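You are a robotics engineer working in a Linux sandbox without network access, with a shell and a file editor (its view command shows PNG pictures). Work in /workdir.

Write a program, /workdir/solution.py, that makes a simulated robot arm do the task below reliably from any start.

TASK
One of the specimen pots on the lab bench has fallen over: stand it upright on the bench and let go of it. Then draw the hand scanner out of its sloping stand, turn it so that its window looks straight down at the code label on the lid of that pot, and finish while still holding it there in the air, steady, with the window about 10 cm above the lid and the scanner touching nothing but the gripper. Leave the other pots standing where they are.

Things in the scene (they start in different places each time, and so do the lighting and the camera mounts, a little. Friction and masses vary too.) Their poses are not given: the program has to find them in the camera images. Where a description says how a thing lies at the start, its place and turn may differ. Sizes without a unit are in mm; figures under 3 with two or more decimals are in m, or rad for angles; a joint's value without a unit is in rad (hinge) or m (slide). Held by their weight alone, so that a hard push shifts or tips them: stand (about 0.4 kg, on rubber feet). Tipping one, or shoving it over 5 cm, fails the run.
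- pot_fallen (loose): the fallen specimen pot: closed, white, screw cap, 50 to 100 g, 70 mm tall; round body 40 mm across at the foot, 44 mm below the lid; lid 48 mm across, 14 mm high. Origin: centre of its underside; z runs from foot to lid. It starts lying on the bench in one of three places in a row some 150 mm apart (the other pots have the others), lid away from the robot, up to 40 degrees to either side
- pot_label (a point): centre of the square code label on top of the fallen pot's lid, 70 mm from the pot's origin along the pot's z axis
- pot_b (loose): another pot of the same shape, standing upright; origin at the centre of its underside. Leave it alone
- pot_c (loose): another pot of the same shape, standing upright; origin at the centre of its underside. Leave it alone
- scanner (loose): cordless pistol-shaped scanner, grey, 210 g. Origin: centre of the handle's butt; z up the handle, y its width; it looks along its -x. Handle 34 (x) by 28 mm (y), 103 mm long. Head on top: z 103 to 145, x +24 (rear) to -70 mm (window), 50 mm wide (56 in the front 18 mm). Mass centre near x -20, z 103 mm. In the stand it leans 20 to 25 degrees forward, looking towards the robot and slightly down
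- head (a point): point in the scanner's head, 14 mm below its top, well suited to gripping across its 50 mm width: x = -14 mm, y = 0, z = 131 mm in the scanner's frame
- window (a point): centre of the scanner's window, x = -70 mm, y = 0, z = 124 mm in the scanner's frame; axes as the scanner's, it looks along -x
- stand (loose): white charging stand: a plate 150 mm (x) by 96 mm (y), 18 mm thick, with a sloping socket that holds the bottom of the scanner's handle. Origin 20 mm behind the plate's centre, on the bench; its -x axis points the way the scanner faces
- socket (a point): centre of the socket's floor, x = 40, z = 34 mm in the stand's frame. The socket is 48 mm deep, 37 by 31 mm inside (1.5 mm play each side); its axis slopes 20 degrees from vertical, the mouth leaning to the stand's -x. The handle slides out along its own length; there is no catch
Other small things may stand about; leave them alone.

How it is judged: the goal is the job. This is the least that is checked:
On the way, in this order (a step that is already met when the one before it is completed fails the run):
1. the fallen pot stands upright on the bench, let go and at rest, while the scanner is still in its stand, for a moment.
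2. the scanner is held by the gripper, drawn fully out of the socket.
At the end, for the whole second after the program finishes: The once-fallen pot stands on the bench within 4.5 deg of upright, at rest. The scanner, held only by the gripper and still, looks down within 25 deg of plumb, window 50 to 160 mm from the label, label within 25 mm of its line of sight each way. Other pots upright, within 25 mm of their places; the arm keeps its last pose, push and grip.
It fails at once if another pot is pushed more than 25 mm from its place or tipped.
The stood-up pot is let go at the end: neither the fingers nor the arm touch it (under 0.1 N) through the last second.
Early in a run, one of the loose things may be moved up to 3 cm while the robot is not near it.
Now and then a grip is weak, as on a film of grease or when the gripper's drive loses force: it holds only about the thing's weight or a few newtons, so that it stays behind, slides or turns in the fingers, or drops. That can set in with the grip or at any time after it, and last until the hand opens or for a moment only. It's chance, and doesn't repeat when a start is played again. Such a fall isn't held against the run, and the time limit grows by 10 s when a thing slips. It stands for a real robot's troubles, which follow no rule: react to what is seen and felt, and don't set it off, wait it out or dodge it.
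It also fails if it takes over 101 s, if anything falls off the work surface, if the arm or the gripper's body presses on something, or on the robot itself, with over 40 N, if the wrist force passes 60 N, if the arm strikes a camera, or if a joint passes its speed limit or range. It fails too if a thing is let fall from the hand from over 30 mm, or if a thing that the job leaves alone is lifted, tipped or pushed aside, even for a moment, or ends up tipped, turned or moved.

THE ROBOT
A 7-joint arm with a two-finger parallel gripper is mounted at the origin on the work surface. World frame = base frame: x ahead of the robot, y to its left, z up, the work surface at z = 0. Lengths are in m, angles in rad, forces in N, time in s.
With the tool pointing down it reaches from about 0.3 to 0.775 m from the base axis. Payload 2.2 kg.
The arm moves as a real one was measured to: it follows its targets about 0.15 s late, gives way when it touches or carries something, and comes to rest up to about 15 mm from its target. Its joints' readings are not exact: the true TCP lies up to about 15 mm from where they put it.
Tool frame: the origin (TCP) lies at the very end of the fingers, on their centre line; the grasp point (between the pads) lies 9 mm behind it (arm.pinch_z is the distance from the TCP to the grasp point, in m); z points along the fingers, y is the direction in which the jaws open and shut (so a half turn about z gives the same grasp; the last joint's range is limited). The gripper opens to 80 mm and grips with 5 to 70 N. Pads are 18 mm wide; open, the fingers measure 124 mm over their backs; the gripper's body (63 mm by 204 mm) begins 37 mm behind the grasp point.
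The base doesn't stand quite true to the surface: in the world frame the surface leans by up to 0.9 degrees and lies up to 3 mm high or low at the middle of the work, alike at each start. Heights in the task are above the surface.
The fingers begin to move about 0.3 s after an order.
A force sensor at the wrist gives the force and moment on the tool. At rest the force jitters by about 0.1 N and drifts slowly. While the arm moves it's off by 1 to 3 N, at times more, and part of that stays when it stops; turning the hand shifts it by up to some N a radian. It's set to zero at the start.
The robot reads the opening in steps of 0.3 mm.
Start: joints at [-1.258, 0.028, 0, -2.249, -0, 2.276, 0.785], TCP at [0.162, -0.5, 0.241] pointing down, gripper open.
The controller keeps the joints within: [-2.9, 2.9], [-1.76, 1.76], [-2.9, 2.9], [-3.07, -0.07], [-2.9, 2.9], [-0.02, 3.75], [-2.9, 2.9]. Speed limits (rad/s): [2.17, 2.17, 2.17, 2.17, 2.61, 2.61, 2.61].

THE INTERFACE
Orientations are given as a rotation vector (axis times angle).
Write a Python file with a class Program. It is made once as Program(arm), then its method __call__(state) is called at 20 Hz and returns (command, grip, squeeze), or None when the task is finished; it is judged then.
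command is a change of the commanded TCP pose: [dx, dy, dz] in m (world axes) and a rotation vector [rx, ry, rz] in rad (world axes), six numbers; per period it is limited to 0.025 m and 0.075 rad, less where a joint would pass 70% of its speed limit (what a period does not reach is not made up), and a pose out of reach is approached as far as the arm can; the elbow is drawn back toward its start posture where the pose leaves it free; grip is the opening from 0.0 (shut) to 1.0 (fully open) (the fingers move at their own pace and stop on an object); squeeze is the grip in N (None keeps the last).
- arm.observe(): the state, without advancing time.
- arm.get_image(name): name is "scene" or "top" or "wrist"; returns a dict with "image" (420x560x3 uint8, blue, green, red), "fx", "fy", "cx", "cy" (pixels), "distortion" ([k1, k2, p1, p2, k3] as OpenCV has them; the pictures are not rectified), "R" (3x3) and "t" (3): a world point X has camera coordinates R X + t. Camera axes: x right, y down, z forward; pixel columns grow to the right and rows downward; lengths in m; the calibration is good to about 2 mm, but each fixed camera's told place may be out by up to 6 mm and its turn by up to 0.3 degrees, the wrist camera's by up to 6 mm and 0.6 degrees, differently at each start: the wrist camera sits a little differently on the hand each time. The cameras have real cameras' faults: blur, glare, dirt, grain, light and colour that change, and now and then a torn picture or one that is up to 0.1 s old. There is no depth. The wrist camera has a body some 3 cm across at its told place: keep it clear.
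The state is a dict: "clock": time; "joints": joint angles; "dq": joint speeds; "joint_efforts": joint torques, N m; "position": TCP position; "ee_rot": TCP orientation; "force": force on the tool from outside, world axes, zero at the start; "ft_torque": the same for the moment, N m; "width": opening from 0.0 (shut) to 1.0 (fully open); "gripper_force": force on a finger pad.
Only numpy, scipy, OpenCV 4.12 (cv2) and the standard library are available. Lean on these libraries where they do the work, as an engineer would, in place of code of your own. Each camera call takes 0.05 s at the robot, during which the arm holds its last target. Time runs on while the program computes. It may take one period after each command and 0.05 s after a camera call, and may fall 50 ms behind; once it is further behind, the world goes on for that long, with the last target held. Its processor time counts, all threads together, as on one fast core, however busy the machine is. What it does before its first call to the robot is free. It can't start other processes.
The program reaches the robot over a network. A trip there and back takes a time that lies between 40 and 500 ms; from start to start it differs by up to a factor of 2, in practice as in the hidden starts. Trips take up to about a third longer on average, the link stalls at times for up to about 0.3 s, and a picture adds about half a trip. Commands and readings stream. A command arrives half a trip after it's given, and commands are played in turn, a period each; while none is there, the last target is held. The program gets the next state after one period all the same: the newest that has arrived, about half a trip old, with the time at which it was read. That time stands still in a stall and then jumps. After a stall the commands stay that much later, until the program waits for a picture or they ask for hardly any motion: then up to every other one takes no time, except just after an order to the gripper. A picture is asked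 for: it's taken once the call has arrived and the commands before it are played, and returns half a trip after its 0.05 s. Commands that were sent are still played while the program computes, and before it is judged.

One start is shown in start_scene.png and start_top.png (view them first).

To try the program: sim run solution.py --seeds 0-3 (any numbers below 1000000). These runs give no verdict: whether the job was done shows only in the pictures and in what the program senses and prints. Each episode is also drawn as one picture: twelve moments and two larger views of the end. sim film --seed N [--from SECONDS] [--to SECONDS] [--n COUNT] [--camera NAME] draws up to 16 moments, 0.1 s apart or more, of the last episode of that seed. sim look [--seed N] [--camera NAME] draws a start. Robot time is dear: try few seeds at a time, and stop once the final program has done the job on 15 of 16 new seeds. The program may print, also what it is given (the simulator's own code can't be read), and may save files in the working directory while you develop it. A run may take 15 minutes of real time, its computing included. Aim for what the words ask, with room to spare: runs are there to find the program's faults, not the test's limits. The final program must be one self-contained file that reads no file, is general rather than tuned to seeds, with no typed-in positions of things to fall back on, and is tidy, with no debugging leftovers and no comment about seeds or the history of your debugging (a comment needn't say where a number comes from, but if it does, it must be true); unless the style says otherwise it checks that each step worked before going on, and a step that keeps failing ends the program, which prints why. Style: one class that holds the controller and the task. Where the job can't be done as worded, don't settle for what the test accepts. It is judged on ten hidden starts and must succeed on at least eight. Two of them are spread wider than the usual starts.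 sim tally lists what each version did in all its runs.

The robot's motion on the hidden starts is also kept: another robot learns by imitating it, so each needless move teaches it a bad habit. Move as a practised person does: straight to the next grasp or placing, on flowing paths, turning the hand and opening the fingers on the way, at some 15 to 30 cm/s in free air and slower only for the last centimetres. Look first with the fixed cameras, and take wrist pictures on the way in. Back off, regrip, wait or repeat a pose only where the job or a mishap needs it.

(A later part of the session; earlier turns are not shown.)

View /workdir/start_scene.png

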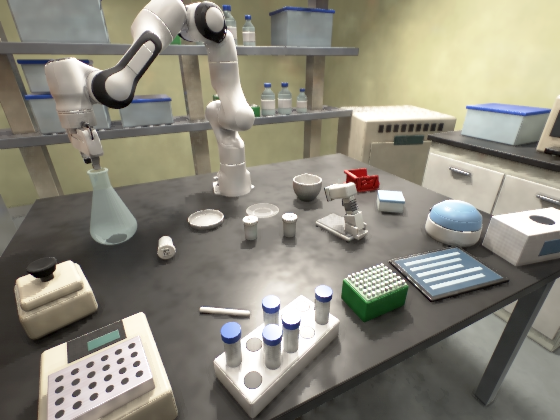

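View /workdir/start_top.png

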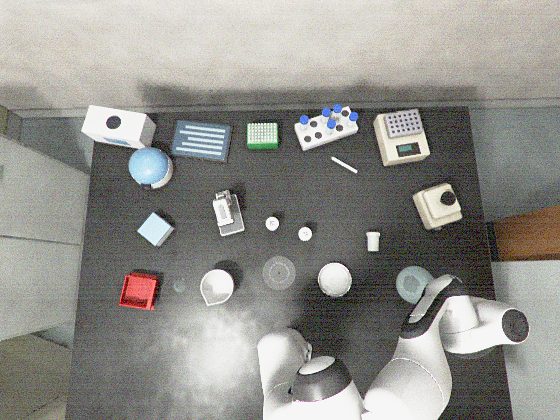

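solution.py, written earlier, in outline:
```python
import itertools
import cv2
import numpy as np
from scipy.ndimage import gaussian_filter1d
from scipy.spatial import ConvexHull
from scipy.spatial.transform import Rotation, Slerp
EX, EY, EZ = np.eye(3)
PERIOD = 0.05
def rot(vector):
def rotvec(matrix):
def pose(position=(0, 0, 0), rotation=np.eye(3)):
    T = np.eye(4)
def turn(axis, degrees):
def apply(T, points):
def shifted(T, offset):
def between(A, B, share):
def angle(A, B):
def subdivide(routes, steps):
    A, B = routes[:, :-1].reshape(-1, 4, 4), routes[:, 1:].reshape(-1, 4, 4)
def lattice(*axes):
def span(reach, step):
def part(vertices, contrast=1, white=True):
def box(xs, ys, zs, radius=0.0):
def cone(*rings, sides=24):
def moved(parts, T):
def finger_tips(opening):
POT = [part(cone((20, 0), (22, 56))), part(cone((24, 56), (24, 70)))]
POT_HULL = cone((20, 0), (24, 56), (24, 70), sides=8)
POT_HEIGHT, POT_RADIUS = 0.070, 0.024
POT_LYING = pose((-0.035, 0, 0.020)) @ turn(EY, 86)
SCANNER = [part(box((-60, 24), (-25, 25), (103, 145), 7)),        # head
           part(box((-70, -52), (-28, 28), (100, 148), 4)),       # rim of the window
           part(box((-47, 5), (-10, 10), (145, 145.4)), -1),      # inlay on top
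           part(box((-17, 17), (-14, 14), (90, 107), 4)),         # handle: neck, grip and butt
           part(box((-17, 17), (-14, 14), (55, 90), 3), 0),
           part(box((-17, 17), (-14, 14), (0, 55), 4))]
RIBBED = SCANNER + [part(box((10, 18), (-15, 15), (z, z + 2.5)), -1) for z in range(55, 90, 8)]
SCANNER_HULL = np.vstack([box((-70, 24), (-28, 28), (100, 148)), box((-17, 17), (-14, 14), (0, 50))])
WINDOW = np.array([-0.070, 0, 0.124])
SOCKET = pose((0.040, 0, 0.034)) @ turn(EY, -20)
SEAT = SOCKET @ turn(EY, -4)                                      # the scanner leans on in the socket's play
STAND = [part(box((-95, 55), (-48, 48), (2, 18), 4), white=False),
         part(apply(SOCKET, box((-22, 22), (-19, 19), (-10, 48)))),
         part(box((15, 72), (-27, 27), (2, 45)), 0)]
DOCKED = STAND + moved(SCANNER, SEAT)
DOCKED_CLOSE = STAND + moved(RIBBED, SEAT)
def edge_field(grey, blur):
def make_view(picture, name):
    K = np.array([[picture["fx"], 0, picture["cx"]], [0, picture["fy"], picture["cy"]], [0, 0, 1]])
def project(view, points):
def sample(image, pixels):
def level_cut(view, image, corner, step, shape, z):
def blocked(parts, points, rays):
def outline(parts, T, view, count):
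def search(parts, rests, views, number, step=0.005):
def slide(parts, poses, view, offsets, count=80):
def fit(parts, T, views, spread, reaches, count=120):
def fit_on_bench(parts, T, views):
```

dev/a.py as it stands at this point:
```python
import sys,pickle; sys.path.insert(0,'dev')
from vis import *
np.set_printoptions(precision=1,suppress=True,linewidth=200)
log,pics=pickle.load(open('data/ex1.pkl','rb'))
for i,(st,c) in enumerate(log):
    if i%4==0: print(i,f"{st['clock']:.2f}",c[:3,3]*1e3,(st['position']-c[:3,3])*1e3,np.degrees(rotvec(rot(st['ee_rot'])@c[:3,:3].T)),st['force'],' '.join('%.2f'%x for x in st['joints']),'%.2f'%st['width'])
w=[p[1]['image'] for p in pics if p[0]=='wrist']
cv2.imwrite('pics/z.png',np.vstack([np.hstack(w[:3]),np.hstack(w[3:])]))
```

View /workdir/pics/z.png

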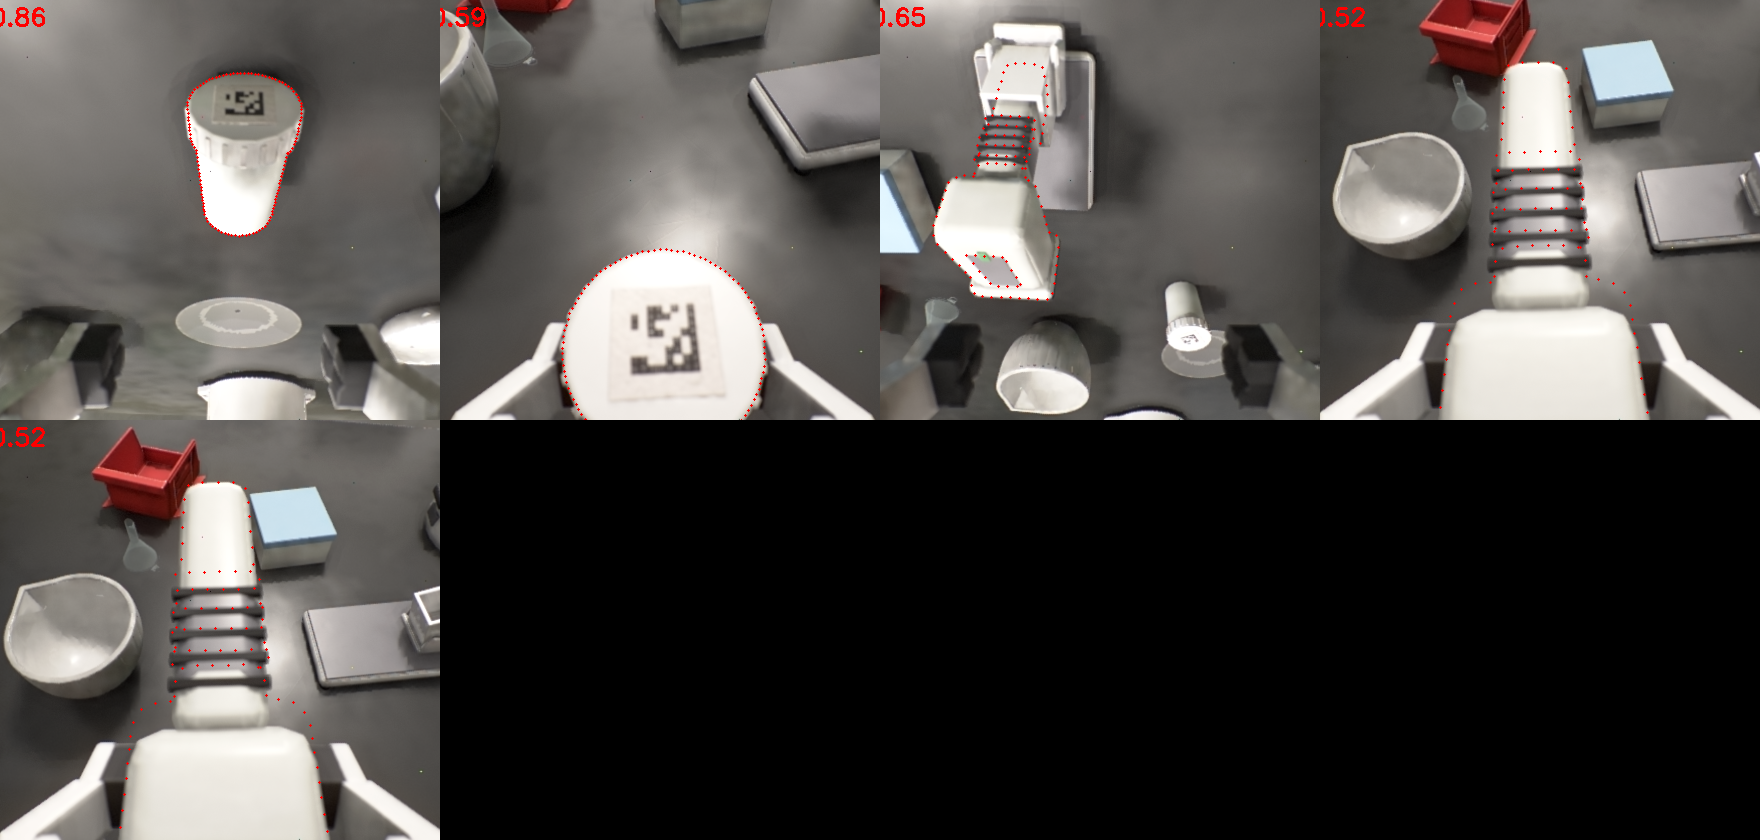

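```bash
cd /workdir; cat > dev/a.py <<'E'
import sys,pickle; sys.path.insert(0,'.')
from solution import *
np.set_printoptions(precision=1,suppress=True,linewidth=200)
d=pickle.load(open('data/r13.pkl','rb'))
parts,T0,T,m,v=d['fits'][-2]
g=cv2.cvtColor(v['image'].astype(np.float32),cv2.COLOR_BGR2GRAY); v.update(edges=edge_field(g,1.2),coarse=edge_field(g,3),shift=.2)
piv=pose((0,0,-.009))
r=slide(RIBBED,[piv@turn(EY,a)@np.linalg.inv(piv)@T0 for a in span(30,3)],v,lattice(span(.016,.002),[0],span(.016,.002)),200)
T,m=fit(RIBBED,r,[v],(.004,.001,.004,.01,.05,.01),(6,4,3),300)
for X in(T0,r,T): print(apply(np.linalg.inv(X),[0,0,-.009])*1e3,np.degrees(rotvec(X[:3,:3]@T0[:3,:3].T)))
print(m)
im=cv2.resize(v['image'],None,fx=2,fy=2)
for q in project(v,apply(T,outline(RIBBED,T,v,400)[0])): cv2.circle(im,tuple(np.rint(q*2).astype(int)),1,(0,0,255),-1)
parts,T0,T,m,v=d['fits'][-3]
im2=cv2.resize(v['image'],None,fx=2,fy=2)
for q in project(v,apply(T,outline(RIBBED,T,v,400)[0])): cv2.circle(im2,tuple(np.rint(q*2).astype(int)),1,(0,0,255),-1)
cv2.imwrite('pics/z.png',np.hstack([im[:,300:800],im2[:,150:650]]))
# joint-level errors
def ik(q,T):
    q=q.copy()
    for _ in range(6):
        f=link_frames(q[None])[0]; t=f[6]@TOOL; e=np.r_[(T-t)[:3,3],rotvec(T[:3,:3]@t[:3,:3].T)]
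        J=np.c_[np.cross(f[:,:3,2],t[:3,3]-f[:,:3,3]),f[:,:3,2]].T; q+=np.linalg.pinv(J)@e
    return q
for name,log in(('13',d['log']),('ex',pickle.load(open('data/ex1.pkl','rb'))[0])):
  print(name)
  last=-9
  for i in range(14,len(log)):
    st,c=log[i][:2]
    if np.abs(c-log[i-13][1]).max()<1e-4 and i-last>5:
        last=i; print('%.1f'%st['clock'],(st['joints']-ik(st['joints'],c))*1e3,(st['position']-c[:3,3])*1e3, st['dq']*1e3)
E
python3 dev/a.py
```

View /workdir/pics/z.png

```text
[  0.1   0.  121.2] [0. 0. 0.]
[  8.6   0.  118.2] [-0.  6. -0.]
[  5.1   0.4 116.9] [ 1.4  3.4 -1. ]
[0.6]
13
7.2 [ 3.5 -7.7 -3.7 -8.8 -1.3 -6.1 14.5] [-3.7 -0.8  1.6] [ 33.5  -0.4 -29.6   4.3   0.1  -0.   -5.7]
8.1 [  7.   -0.3  -6.6   7.2  -7.  -20.3  15.7] [-1.1 -1.8  2. ] [ 30.6  12.  -40.7   0.2  42.1  24.  -38.8]
8.9 [  7.2   9.8  -6.5  17.4  -6.9 -23.4  14.9] [ 0.4 -1.4 -0.4] [ 26.6  -0.1 -29.9  -5.3  25.3  11.9 -16.9]
9.2 [  6.8  10.4  -6.3  17.3  -6.4 -22.3  14.7] [ 0.4 -1.3 -0.7] [ 28.3  -0.2 -27.4  -0.1  20.    2.3 -12.6]
16.1 [ -3.5  19.3  -3.5  10.  -14.6 -14.3  -6.7] [-1.8  0.5 -3.5] [-12.6  -4.5  13.5  -0.1   0.2  -0.5   0.5]
22.9 [  3.6  27.3  -2.   49.  -10.  -49.8  -9.3] [ 3.4  0.2 -0.1] [ 12.  -66.9 -28.5 -81.7   8.8 138.4  -2.1]
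23.3 [  3.3  20.3  -2.4  36.6 -10.1 -31.9  -6.7] [3.9 0.4 0.1] [ 22.8  -1.9 -26.7  -1.5  13.5   4.1  -0.4]
24.1 [ 10.8  28.3  -8.7  41.9 -16.6 -29.2  17. ] [ 5.   0.8 -3. ] [ -0.2 -26.5  -7.4 -30.5  38.6  24.7  -7.3]
24.4 [  8.6  25.4  -7.4  38.6 -12.4 -27.4  16.4] [ 4.6  0.8 -2.3] [ 0.4 -0.5 -3.3 -0.7  8.8  1.9 -4.6]
24.7 [  7.7  25.4  -6.6  38.6 -10.3 -27.2  15.6] [ 4.6  1.1 -2.2] [ 12.7  -7.4  -0.6   0.5  74.1   2.2 -21.8]
28.6 [ -2.1  -2.    6.2  -6.8 -17.9  30.5  31.9] [ 0.5 -4.1 -5. ] [   3.3   -0.5    5.6    0.1   -0.8  -61.9 -145.1]
ex
6.3 [ -4.8 -25.2  -1.9 -49.4  -8.9  42.7 -19.4] [ 0.4 -2.8 -2.8] [ 22.3  12.1 -44.6  44.3  38.6 -30.   -0.3]
6.6 [ -3.7 -23.5  -2.4 -44.9  -7.9  39.8 -15.5] [ 0.7 -2.6 -2.3] [ 25.2  -0.8 -43.7   3.6  31.4  -2.1  -0.3]
6.9 [ -2.8 -22.3  -3.  -43.2  -7.4  39.3 -11.9] [ 0.8 -2.5 -2.5] [ 17.6  -0.3 -33.7   5.3  26.3  -4.3   0.1]
8.6 [  7.9  28.   -5.7  46.8  -5.6 -29.1  15.5] [ 2.8 -1.1 -2.2] [ -0.6 -18.2  -4.1 -10.3  12.6   0.7  -3.1]
8.9 [  7.1  27.7  -5.3  44.1  -4.9 -28.8  15. ] [ 2.  -1.  -2.8] [ 10.6   0.1 -15.4   0.6  13.4  -0.3  -5.9]
10.4 [  6.4  22.2  -5.4  37.3  -5.4 -28.6  15.3] [ 1.  -1.2 -1.6] [ 4.7 -0.9 -7.2  0.8  5.9  0.4 -3.2]
11.4 [  5.9  16.1  -5.7  29.6  -5.9 -26.6  15.4] [ 0.2 -1.5 -0.4] [ 2.3 -0.3 -3.1  0.3  3.5  0.8 -0.7]
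12.7 [  5.4   9.7  -6.   21.3  -6.2 -24.1  15.4] [-0.6 -1.7  0.8] [ 0.3 -0.  -1.8  0.6  2.   0.6 -0.8]
13.8 [  5.3  10.8  -5.5  22.9  -7.2 -24.5  11.8] [-0.5 -1.7  0.6] [ 0.   0.2 -2.4  0.5  2.1 -0.2 -0.1]
15.0 [  5.   11.7  -4.9  24.1  -8.  -24.8   8. ] [-0.3 -1.7  0.4] [ 0.5  0.3 -0.6 -0.2 -0.1  0.9 -0.3]
16.1 [  4.7  12.6  -4.2  25.   -8.7 -25.    4.2] [-0.2 -1.7  0.2] [-0.1  0.5 -0.7  1.4 -0.4 -0.5  0.2]
20.1 [  7.6  17.6  -5.3   9.6 -16.   16.8  15.2] [ 1.9 -2.8 -6.3] [ 93.6 -13.4 -91.8  -0.9  22.9 -16.1  -9.2]
20.4 [  7.7  16.7  -4.8   9.  -16.3  17.7  15.6] [ 1.8 -2.5 -6.4] [ 81.6 -16.4 -88.2  -0.3  19.1 -21.1  -6.3]
20.7 [  7.4  16.   -4.6   8.5 -16.3  17.9  15.7] [ 1.6 -2.5 -6.4] [ 76.9 -13.3 -81.   -0.   17.8 -17.6  -4.5]
25.9 [-10.3 -37.5   0.5 -67.9  -9.8  59.5 -31.4] [ 0.4 -6.2 -2.4] [ 22.6  -0.2 -33.    5.   35.6   0.2  -0.9]
26.1 [ -7.7 -36.4   0.4 -67.4 -10.   59.5 -27. ] [-0.1 -5.  -3. ] [ 37.5  -0.9 -53.7   3.7  25.4   0.8  -0.3]
27.7 [ -0.3   9.7  -2.7  11.  -10.1  -0.9 -10.8] [ 3.5 -3.1 -2.2] [ 18.1 -37.  -26.1 -24.1  16.5  -0.5   0.6]
28.0 [  0.3   7.8  -3.1   6.6 -10.5  -0.2  -8.1] [ 2.4 -3.2 -2.7] [ 16.9  -0.7 -23.3   0.6  11.2   0.3  -0.1]
28.6 [  0.8   8.2  -3.6   6.6 -10.5   0.3  -5.4] [ 2.4 -3.2 -3. ] [ 0.3 -0.  -1.7  0.8  0.4  0.4  0.3]
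28.9 [  0.8   8.2  -3.7   6.6 -10.2   0.3  -4.5] [ 2.5 -3.2 -3. ] [ 14.2  -0.7 -16.9  -1.4   8.1   0.4  -0.2]
29.2 [  1.1   8.2  -3.9   6.6 -10.3   0.4  -3.3] [ 2.5 -3.2 -3. ] [ 10.8  -0.4 -13.4  -1.4   5.9  -0.2   0.2]
29.5 [  1.3   8.2  -4.1   6.5 -10.2   0.4  -1.9] [ 2.5 -3.2 -3. ] [ 10.7   0.5 -13.2  -0.2   6.8  -0.1   0.5]
```

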